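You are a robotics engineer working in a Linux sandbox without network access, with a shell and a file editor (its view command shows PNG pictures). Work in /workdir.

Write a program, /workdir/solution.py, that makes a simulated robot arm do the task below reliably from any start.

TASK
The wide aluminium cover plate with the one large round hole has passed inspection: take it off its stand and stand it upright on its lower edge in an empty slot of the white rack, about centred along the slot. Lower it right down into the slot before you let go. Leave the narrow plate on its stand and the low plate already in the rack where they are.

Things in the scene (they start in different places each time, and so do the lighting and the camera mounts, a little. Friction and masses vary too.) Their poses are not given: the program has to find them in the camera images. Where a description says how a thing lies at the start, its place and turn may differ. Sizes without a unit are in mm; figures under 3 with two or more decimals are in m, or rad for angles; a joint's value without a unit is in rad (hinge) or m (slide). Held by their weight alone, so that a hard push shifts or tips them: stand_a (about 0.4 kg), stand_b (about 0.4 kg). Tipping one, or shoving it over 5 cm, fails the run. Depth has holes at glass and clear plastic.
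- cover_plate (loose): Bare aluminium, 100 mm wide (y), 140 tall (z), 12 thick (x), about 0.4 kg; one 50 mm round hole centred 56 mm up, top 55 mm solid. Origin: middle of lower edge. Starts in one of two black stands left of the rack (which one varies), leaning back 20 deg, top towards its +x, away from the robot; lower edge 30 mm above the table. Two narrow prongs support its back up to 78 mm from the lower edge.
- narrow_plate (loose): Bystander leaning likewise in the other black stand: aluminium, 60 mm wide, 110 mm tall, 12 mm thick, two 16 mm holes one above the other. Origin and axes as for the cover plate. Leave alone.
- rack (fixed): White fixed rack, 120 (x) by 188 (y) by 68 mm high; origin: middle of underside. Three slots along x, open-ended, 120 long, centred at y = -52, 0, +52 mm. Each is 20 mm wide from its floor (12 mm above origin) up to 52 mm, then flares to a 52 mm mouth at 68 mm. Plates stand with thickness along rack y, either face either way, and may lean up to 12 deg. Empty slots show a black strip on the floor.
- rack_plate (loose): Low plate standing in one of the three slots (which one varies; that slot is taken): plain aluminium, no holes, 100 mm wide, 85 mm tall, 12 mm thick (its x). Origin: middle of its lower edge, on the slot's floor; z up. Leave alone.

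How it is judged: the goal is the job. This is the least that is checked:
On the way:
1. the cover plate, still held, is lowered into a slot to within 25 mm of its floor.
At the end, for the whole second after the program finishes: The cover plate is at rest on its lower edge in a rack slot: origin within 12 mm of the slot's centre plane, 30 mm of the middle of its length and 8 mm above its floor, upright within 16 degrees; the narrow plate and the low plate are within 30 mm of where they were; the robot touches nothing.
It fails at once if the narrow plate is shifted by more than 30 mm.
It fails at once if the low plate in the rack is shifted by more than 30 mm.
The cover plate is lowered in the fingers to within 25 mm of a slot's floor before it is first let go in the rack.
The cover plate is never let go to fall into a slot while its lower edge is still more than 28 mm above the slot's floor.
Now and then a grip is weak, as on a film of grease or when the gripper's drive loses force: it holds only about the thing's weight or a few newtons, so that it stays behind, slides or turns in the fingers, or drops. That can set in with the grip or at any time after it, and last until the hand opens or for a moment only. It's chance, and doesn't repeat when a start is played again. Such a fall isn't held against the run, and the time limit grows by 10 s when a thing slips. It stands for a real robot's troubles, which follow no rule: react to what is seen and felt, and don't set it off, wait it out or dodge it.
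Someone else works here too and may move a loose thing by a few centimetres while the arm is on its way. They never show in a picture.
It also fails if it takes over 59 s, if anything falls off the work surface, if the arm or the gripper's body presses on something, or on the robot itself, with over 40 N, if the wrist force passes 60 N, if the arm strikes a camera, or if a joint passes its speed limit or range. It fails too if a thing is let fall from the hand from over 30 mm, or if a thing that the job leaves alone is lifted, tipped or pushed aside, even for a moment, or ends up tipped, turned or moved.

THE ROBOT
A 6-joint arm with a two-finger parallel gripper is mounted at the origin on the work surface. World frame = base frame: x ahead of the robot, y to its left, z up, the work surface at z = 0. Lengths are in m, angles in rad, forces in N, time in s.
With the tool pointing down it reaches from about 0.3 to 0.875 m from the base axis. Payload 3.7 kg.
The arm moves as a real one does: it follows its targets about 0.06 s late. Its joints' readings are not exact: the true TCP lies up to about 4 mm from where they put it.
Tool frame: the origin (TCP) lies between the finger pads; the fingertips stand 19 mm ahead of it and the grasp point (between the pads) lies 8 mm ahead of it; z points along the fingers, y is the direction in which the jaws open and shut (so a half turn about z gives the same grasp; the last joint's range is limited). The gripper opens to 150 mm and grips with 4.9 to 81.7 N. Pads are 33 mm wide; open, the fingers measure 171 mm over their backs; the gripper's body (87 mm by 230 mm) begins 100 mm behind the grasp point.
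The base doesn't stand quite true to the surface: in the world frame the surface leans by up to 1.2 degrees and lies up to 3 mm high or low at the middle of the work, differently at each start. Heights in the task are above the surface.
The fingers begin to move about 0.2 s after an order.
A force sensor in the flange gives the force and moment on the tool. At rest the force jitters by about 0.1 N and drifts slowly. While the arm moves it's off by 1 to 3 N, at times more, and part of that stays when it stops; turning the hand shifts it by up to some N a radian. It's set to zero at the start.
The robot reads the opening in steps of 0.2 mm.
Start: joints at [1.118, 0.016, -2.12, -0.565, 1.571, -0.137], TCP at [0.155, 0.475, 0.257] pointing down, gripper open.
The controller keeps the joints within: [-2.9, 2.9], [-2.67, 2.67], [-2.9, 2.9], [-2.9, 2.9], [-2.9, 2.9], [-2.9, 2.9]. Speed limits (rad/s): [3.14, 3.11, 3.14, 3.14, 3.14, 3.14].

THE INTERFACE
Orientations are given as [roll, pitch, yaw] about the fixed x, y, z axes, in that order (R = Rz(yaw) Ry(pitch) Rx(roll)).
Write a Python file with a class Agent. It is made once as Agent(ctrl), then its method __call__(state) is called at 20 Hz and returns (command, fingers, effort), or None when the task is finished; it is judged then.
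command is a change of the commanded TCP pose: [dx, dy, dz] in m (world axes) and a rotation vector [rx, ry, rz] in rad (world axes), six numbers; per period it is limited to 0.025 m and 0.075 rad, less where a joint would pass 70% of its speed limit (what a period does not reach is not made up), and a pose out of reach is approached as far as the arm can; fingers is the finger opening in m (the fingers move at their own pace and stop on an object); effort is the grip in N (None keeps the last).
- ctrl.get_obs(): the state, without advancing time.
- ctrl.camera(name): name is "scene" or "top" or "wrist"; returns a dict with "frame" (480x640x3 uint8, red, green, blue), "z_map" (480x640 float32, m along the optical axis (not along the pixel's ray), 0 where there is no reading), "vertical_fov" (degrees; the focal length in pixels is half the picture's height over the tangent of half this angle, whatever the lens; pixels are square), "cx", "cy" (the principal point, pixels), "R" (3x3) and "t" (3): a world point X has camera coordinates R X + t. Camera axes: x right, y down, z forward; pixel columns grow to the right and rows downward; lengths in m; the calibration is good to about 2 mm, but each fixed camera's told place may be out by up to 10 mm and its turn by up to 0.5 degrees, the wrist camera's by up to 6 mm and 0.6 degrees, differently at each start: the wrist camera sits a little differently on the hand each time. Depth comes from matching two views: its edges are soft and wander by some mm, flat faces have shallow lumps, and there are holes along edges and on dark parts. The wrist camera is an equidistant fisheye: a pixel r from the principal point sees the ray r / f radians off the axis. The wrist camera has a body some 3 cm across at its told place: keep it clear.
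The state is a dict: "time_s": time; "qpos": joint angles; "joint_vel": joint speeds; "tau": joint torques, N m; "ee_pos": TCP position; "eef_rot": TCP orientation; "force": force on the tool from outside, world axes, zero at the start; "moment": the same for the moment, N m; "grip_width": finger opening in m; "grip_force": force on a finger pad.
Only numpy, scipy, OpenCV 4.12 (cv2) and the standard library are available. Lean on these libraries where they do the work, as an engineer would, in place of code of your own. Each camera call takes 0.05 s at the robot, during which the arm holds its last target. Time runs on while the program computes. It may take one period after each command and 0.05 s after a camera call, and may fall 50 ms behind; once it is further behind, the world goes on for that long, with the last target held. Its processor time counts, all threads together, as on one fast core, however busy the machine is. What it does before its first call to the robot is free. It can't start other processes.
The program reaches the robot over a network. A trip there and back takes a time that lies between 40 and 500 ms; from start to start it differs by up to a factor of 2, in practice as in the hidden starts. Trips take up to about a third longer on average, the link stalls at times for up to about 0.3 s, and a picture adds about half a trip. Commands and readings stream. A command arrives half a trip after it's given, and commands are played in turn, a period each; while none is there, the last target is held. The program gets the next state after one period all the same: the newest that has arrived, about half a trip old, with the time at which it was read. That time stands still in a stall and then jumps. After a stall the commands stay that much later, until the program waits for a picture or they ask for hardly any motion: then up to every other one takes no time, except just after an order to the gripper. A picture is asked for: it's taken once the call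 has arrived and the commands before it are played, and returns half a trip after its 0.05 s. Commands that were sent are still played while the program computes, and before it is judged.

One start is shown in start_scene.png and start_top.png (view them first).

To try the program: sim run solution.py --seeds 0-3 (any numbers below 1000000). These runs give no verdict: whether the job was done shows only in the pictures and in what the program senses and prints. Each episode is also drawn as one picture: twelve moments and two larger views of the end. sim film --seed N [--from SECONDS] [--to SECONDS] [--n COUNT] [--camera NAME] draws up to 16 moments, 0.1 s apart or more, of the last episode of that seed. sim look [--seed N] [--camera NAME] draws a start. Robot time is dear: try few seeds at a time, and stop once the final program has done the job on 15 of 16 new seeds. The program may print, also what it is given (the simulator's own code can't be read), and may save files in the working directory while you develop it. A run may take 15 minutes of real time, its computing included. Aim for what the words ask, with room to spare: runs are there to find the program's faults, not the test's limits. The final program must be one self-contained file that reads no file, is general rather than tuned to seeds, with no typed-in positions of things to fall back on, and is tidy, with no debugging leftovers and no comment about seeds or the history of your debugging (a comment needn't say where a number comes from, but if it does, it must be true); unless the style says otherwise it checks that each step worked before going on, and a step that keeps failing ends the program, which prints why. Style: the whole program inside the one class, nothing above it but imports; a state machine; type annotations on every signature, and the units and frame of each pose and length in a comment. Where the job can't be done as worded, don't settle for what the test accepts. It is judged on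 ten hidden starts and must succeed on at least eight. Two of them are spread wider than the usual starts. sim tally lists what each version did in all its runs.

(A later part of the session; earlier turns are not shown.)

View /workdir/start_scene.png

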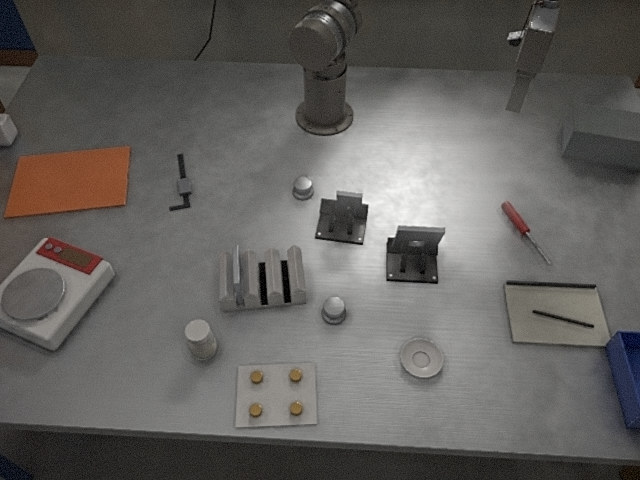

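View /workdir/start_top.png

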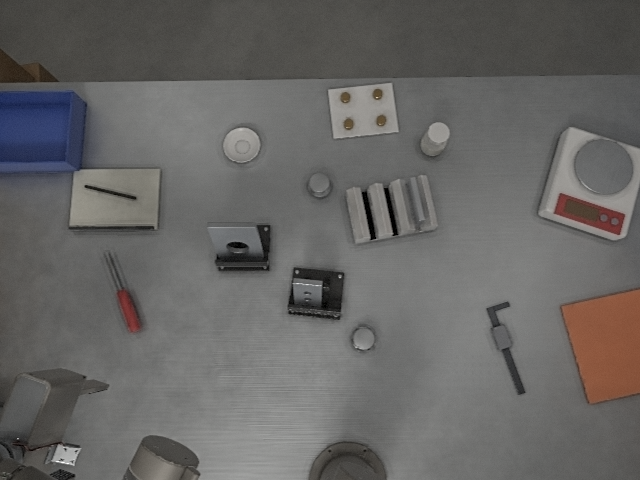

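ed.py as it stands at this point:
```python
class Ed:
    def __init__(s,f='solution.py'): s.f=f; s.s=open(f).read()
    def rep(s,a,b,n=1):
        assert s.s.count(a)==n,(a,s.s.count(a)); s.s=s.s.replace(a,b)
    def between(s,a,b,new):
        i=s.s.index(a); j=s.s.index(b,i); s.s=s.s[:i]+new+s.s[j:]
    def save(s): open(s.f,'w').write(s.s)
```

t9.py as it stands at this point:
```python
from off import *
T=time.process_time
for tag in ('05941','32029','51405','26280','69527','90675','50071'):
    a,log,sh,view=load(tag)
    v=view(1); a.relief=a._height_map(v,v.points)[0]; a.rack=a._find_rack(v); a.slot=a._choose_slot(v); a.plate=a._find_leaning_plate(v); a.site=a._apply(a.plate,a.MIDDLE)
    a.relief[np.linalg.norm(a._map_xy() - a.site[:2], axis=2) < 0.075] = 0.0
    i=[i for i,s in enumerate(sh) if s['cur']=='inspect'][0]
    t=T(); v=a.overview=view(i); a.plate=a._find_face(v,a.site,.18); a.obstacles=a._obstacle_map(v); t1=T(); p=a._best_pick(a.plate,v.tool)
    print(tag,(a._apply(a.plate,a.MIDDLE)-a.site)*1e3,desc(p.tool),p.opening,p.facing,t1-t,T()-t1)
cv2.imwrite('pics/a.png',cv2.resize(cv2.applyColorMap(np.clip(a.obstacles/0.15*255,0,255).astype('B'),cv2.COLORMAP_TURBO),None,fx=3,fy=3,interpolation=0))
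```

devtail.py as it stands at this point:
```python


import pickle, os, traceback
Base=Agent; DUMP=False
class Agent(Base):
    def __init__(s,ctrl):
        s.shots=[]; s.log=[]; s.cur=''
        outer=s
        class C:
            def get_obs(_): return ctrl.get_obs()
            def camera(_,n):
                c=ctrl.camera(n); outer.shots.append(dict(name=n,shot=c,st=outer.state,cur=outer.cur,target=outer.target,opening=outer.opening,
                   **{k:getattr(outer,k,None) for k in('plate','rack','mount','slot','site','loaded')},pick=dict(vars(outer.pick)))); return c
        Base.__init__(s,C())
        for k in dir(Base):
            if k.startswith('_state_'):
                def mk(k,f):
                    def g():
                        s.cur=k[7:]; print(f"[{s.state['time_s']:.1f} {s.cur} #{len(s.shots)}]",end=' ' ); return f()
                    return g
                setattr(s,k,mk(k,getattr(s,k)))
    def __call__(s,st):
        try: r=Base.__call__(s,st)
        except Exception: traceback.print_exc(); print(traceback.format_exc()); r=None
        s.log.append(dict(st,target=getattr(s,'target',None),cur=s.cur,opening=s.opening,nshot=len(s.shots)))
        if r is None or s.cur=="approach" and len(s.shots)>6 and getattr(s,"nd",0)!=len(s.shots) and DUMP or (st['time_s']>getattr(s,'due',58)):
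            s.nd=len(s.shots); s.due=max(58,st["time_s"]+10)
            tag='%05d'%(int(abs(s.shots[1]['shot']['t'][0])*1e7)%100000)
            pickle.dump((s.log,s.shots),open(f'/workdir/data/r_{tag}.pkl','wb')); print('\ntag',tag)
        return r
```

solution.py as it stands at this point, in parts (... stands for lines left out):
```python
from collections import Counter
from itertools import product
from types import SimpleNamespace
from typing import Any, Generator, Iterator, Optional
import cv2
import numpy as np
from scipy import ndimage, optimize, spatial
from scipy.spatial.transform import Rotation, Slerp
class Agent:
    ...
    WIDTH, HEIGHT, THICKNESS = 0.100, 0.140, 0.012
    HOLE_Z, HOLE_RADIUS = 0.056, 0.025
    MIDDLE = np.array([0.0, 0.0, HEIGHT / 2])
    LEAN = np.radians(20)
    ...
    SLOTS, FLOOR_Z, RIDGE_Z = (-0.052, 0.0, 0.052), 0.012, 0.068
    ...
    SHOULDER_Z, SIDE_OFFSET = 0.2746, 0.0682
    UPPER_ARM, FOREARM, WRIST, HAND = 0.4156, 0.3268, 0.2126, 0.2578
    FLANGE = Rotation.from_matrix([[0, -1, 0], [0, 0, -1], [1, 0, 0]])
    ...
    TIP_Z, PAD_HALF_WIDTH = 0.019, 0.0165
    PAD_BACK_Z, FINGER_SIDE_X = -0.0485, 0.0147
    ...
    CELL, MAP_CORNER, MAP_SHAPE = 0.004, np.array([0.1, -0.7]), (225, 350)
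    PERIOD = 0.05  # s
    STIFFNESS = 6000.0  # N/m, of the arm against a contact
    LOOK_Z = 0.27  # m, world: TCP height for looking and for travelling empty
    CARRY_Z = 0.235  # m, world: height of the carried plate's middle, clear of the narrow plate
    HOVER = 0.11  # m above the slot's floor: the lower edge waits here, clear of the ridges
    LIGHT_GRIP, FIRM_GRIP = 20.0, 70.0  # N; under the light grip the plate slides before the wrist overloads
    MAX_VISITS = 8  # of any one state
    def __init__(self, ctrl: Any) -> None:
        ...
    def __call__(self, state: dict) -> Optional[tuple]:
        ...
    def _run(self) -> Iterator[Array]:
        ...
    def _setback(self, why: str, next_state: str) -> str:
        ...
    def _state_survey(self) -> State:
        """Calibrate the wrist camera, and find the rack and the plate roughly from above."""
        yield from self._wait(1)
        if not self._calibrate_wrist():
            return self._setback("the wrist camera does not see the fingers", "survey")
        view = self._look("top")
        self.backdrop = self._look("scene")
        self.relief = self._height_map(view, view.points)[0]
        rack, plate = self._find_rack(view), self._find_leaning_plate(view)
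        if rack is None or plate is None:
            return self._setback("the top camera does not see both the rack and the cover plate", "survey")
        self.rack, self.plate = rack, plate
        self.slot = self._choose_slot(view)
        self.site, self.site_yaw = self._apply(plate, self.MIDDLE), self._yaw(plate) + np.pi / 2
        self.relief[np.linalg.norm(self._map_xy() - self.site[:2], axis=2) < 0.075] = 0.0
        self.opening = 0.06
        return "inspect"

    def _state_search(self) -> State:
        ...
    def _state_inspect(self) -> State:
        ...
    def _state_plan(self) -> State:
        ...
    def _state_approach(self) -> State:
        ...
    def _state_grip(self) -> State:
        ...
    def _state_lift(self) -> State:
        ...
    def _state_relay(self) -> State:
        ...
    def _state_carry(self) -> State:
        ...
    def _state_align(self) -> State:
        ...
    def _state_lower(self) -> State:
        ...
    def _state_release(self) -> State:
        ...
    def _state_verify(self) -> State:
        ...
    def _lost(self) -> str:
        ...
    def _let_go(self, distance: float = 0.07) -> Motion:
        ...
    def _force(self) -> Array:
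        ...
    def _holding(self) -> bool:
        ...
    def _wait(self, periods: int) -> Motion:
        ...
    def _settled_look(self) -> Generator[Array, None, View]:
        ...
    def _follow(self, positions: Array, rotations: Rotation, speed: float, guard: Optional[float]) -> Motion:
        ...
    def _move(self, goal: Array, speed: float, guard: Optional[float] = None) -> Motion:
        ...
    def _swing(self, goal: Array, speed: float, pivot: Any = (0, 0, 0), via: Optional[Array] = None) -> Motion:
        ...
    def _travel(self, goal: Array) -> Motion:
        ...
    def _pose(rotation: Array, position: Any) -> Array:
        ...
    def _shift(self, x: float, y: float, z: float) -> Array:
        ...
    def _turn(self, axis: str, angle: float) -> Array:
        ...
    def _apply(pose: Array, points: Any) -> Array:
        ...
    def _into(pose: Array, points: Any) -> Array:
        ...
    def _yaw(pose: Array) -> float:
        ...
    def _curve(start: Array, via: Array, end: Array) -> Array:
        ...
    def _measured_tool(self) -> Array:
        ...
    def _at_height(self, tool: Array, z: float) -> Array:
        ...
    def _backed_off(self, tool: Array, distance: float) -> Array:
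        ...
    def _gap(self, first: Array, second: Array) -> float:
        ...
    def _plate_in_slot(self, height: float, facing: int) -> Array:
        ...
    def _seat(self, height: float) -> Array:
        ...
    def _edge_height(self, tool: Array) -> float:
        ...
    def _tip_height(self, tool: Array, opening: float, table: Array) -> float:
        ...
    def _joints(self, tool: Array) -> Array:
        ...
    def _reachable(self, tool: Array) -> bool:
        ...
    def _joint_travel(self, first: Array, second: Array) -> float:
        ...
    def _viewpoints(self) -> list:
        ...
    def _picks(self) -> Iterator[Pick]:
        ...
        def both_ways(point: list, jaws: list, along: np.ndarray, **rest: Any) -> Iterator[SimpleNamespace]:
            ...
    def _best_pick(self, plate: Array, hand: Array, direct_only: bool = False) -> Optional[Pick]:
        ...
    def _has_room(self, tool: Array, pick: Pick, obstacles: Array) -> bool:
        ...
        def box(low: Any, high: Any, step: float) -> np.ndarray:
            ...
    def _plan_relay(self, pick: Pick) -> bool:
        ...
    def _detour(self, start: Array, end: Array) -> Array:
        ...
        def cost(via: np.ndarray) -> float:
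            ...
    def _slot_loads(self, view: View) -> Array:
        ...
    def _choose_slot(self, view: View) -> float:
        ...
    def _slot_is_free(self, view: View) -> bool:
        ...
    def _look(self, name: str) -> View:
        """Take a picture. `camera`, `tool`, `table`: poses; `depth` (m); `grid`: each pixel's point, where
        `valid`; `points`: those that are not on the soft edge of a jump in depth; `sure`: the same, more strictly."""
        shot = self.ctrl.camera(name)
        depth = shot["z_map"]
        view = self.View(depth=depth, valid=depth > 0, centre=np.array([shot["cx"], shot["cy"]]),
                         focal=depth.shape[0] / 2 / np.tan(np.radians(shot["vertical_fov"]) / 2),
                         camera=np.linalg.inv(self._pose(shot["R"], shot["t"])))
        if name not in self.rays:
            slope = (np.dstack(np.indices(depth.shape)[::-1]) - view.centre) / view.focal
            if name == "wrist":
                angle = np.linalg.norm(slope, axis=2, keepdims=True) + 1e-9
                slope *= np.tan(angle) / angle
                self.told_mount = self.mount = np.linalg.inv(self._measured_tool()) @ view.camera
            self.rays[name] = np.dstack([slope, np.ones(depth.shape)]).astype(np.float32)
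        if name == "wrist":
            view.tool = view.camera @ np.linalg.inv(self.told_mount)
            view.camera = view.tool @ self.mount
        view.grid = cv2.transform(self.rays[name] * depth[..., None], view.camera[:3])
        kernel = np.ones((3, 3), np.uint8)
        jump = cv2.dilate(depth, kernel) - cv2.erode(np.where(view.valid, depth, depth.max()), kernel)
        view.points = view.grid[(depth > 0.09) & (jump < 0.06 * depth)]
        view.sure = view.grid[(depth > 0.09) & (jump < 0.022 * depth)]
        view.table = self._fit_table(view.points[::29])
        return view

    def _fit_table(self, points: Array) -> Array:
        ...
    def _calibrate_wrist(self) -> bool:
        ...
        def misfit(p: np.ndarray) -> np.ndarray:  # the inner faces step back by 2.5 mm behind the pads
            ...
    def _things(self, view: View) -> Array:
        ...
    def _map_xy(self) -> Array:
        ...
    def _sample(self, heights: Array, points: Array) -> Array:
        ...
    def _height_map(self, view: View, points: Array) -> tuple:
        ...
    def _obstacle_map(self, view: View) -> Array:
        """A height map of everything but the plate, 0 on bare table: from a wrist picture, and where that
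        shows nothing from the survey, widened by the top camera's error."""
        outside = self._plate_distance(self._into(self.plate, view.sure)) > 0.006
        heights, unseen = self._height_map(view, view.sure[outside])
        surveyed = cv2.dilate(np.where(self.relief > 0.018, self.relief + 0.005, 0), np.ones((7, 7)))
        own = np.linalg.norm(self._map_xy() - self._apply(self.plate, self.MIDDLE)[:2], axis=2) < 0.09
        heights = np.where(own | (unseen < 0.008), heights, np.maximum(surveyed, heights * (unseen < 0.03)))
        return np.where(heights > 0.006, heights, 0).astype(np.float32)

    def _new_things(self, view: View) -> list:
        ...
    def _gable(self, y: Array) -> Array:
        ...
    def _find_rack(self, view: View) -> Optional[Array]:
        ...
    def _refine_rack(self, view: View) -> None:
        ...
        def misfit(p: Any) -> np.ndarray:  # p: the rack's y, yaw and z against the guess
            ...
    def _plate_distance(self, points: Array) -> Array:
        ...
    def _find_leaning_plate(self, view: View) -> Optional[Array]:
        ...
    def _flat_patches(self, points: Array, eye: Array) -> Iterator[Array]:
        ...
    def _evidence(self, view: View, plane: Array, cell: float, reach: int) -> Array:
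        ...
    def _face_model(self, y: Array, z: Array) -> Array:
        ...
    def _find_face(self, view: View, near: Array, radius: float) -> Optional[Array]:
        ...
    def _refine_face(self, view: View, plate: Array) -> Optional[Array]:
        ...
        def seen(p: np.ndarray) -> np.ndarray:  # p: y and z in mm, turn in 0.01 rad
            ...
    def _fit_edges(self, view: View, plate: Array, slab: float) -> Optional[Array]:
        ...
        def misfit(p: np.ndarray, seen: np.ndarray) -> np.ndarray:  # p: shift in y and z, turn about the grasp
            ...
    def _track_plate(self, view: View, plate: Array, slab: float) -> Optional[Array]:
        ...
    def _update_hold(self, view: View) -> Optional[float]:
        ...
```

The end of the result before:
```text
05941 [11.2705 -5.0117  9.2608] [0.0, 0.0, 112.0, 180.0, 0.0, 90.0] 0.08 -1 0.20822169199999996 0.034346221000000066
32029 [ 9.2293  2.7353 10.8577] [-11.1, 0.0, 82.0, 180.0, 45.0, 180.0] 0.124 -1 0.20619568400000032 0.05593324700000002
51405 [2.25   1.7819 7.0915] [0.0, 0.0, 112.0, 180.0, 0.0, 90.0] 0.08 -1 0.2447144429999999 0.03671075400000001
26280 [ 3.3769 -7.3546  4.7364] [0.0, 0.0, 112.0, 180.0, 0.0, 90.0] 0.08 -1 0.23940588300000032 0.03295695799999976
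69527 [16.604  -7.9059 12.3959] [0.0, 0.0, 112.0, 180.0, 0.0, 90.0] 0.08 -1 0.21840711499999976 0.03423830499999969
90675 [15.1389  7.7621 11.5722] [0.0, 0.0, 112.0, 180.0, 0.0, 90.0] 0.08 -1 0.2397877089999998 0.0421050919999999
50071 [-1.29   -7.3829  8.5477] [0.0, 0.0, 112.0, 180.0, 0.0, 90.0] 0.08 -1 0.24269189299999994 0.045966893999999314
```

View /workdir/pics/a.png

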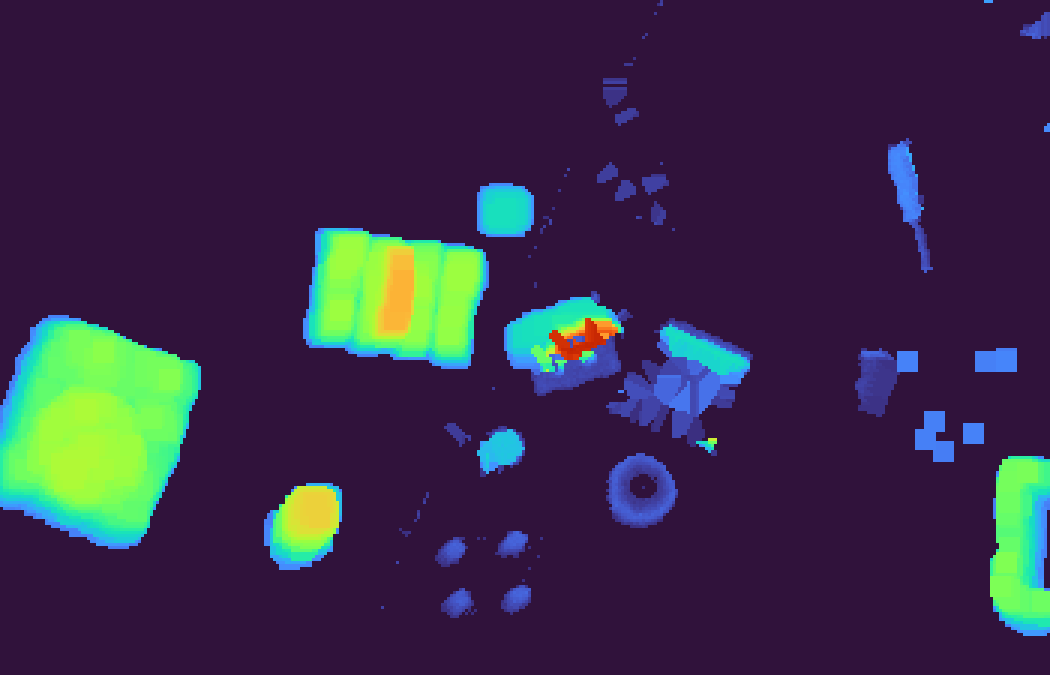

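```bash
cd /workdir; python3 - <<'E'
from ed import *
e=Ed(); rep=e.rep; between=e.between
rep('''        view.sure = view.grid[(depth > 0.09) & (jump < 0.022 * depth)]
''','''        smooth = (cv2.medianBlur(depth, 3) > 0.09) & (jump < 0.022 * cv2.dilate(depth, kernel))
        view.sure = view.grid[view.valid & (cv2.morphologyEx(smooth.astype(np.uint8), cv2.MORPH_OPEN, np.ones((4, 4))) > 0) & smooth]
''')
rep('''        heights = np.where(own | (unseen < 0.008), heights, np.maximum(surveyed, heights * (unseen < 0.03)))
''','''        heights = np.where(unseen < 0.01, heights, surveyed * ~own)
''')
rep("view.sure)) > 0.006","view.sure)) > 0.007")
rep("self.relief > 0.018","self.relief > 0.022")
e.save()
E
cat >> t9.py <<'E'
E
sed -i 's/^    print(tag,(a._apply/    Q=a._into(a.plate,v.sure); m=(a._plate_distance(Q)>0.007)\&(Q[:,2]>0.085)\&(abs(Q[:,0])<0.06)\&(abs(Q[:,1])<0.06)\&(Q[:,2]<0.16); print(m.sum(),end=" ")\n&/' t9.py; python3 t9.py
```

View /workdir/pics/a.png

```text
0 05941 [11.3345 -4.8108  9.2737] [0.0, 0.0, 112.0, 180.0, 0.0, 90.0] 0.08 -1 0.25260911500000005 0.07456421799999968
0 32029 [ 9.1902  2.8863 10.8486] [0.0, 0.0, 112.0, 180.0, 0.0, 90.0] 0.08 -1 0.23125696200000023 0.06626120299999982
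0 51405 [2.2335 1.7794 7.0858] [0.0, 0.0, 112.0, 180.0, 0.0, 90.0] 0.08 -1 0.2506871770000001 0.07204176399999973
0 26280 [ 3.3359 -7.319   4.7191] [0.0, 0.0, 112.0, 180.0, 0.0, 90.0] 0.08 -1 0.269435235 0.06622211699999969
0 69527 [16.5597 -7.7964 12.3147] [0.0, 0.0, 112.0, 180.0, 0.0, 90.0] 0.08 -1 0.25184913799999986 0.07680901300000009
0 90675 [15.185   7.8513 11.6492] [0.0, 0.0, 112.0, 180.0, 0.0, 90.0] 0.08 -1 0.2562809459999995 0.06502980900000033
0 50071 [-1.2174 -7.3958  8.7533] [0.0, 0.0, 112.0, 180.0, 0.0, 90.0] 0.08 -1 0.2675050169999995 0.06920433600000031
```

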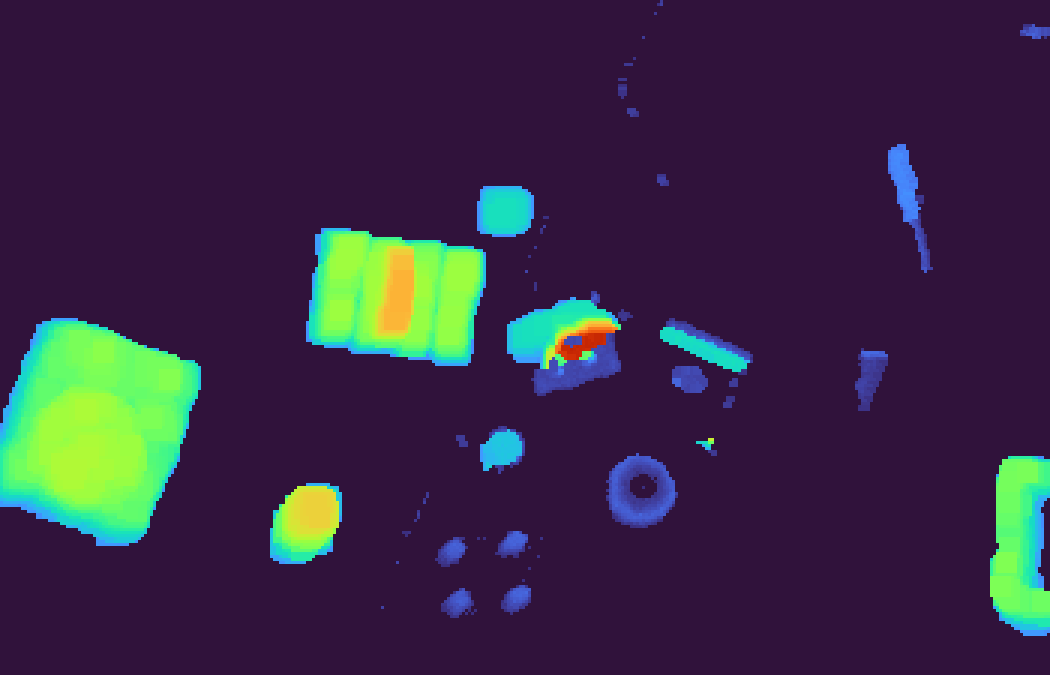

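```bash
cd /workdir; python3 - <<'E'
from ed import *
e=Ed(); rep=e.rep; between=e.between
rep('''        self.relief[np.linalg.norm(self._map_xy() - self.site[:2], axis=2) < 0.075] = 0.0
''','''        stand = np.linalg.norm(self._map_xy() - self.site[:2], axis=2) < 0.075
        self.relief[stand] = np.minimum(self.relief[stand], 0.075)  # about what is left once the plate is gone
''')
rep('''        return np.where(heights > 0.006, heights, 0).astype(np.float32)''','''        return (heights * ndimage.binary_opening(heights > 0.006, np.ones((2, 2)))).astype(np.float32)''')
e.save()
E
sed -i 's/DUMP=False/DUMP=True/' devtail.py; sed -i "s/'site','loaded')/'site','loaded','obstacles')/" devtail.py
(cat solution.py devtail.py; echo "SALT,LO,HI=0,30,55"; cat droptail.py) > drop.py; sim run drop.py --seeds 8-11
```

```text
seed 8: ran (49.73 s, 0.5 s of it while the program computed)
  peaks (forces smoothed over 0.04 s; joint_speed as a share of its limit): {'wrist_N': 7.8, 'joint_speed': 0.54}
  printed:
    [0.0 survey #0] [0.0 inspect #3] [4.7 plan #4] [4.9 approach #4] [8.8 grip #6] [9.8 lift #6] [11.0 carry #7] dropat 33
    13.4 s: the plate fell out of the hand
    [13.4 search #7] [13.7 inspect #8] [15.8 plan #9] [15.9 approach #9] 
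    tag 07623
    
    tag 07623
    
    tag 07623
    [20.7 grip #11] [21.4 lift #11] [22.6 relay #12] [27.8 plan #12] [27.8 approach #12] 
    tag 07623
    
    tag 07623
    
    tag 07623
    [34.4 grip #14] [35.2 lift #14] [36.5 carry #15] [40.7 align #15] 41.6 s: the wrist camera cannot make out the rack
    [41.6 align #16] 42.6 s: the wrist camera cannot make out the rack
    [42.6 align #17] 43.5 s: the wrist camera cannot make out the rack
    [43.5 align #18] 44.4 s: the wrist camera cannot make out the rack
    [44.4 align #19] 45.3 s: the wrist camera cannot make out the rack
    [45.3 align #20] 46.2 s: the wrist camera cannot make out the rack
    [46.2 align #21] 47.1 s: the wrist camera cannot make out the rack
    [47.1 align #22] 48.0 s: the wrist camera cannot make out the rack
    Giving up at step 'align': the wrist camera cannot make out the rack.
    
    tag 07623
seed 9: ran (40.47 s, 1.43 s of it while the program computed)
  peaks (forces smoothed over 0.04 s; joint_speed as a share of its limit): {'wrist_N': 5.66, 'joint_speed': 0.53}
  printed:
    [0.0 survey #0] [0.0 inspect #3] [4.2 plan #4] [4.4 approach #4] [8.3 grip #6] [9.4 lift #6] [10.6 carry #7] dropat 42
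    13.5 s: the plate fell out of the hand
    [13.5 search #7] [13.8 inspect #8] 17.1 s: the cover plate is not in sight
    [17.1 inspect #9] [19.9 plan #10] 20.1 s: there is no room to take the plate
    [20.1 inspect #10] 22.8 s: the cover plate is not in sight
    [22.8 inspect #11] 25.6 s: the cover plate is not in sight
    [25.6 search #12] [26.0 inspect #13] 29.4 s: the cover plate is not in sight
    [29.4 inspect #14] 33.5 s: the cover plate is not in sight
    [33.5 search #15] [33.8 inspect #16] 38.5 s: the cover plate is not in sight
    Giving up at step 'inspect': the cover plate is not in sight.
    
    tag 50071
seed 10: ran (37.78 s, 0.96 s of it while the program computed)
  peaks (forces smoothed over 0.04 s; joint_speed as a share of its limit): {'wrist_N': 5.78, 'joint_speed': 0.54}
  printed:
    [0.0 survey #0] [0.0 inspect #3] [4.8 plan #4] [4.8 approach #4] [9.0 grip #6] [10.1 lift #6] [11.5 carry #7] dropat 30
    13.7 s: the plate fell out of the hand
    [13.7 search #7] [14.0 inspect #8] 16.2 s: the cover plate is not in sight
    [16.2 inspect #9] 19.2 s: the cover plate is not in sight
    [19.2 search #10] [19.4 inspect #11] 22.9 s: the cover plate is not in sight
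    [22.9 inspect #12] 25.8 s: the cover plate is not in sight
    [25.8 search #13] [26.1 inspect #14] 29.7 s: the cover plate is not in sight
    [29.7 inspect #15] 33.9 s: the cover plate is not in sight
    [33.9 search #16] [34.2 inspect #17] 36.1 s: the cover plate is not in sight
    Giving up at step 'inspect': the cover plate is not in sight.
    
    tag 65303
seed 11: ran (52.98 s, 0.29 s of it while the program computed)
  peaks (forces smoothed over 0.04 s; joint_speed as a share of its limit): {'wrist_N': 22.18, 'joint_speed': 0.53}
  printed:
    [0.0 survey #0] [0.0 inspect #3] [4.4 plan #4] [4.5 approach #4] [8.5 grip #6] [9.6 lift #6] [10.8 carry #7] dropat 36
    13.3 s: the plate fell out of the hand
    [13.3 search #7] [13.6 inspect #8] [15.6 plan #9] [15.7 approach #9] 
    tag 60680
    
    tag 60680
    
    tag 60680
    [20.3 grip #11] [21.0 lift #11] [22.2 relay #12] [28.0 plan #12] [28.1 approach #12] 
    tag 60680
    
    tag 60680
    
    tag 60680
    [37.1 grip #14] [37.9 lift #14] [39.1 carry #15] [43.3 align #15] [44.6 lower #16] [49.1 release #18] [50.5 verify #18] The cover plate stands in the rack.
    
    tag 60680
seed 8 drawn, picture: /workdir/pics/film_22_8.png
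seed 9 drawn, picture: /workdir/pics/film_22_9.png
seed 10 drawn, picture: /workdir/pics/film_22_10.png
seed 11 drawn, picture: /workdir/pics/film_22_11.png
4 run
```

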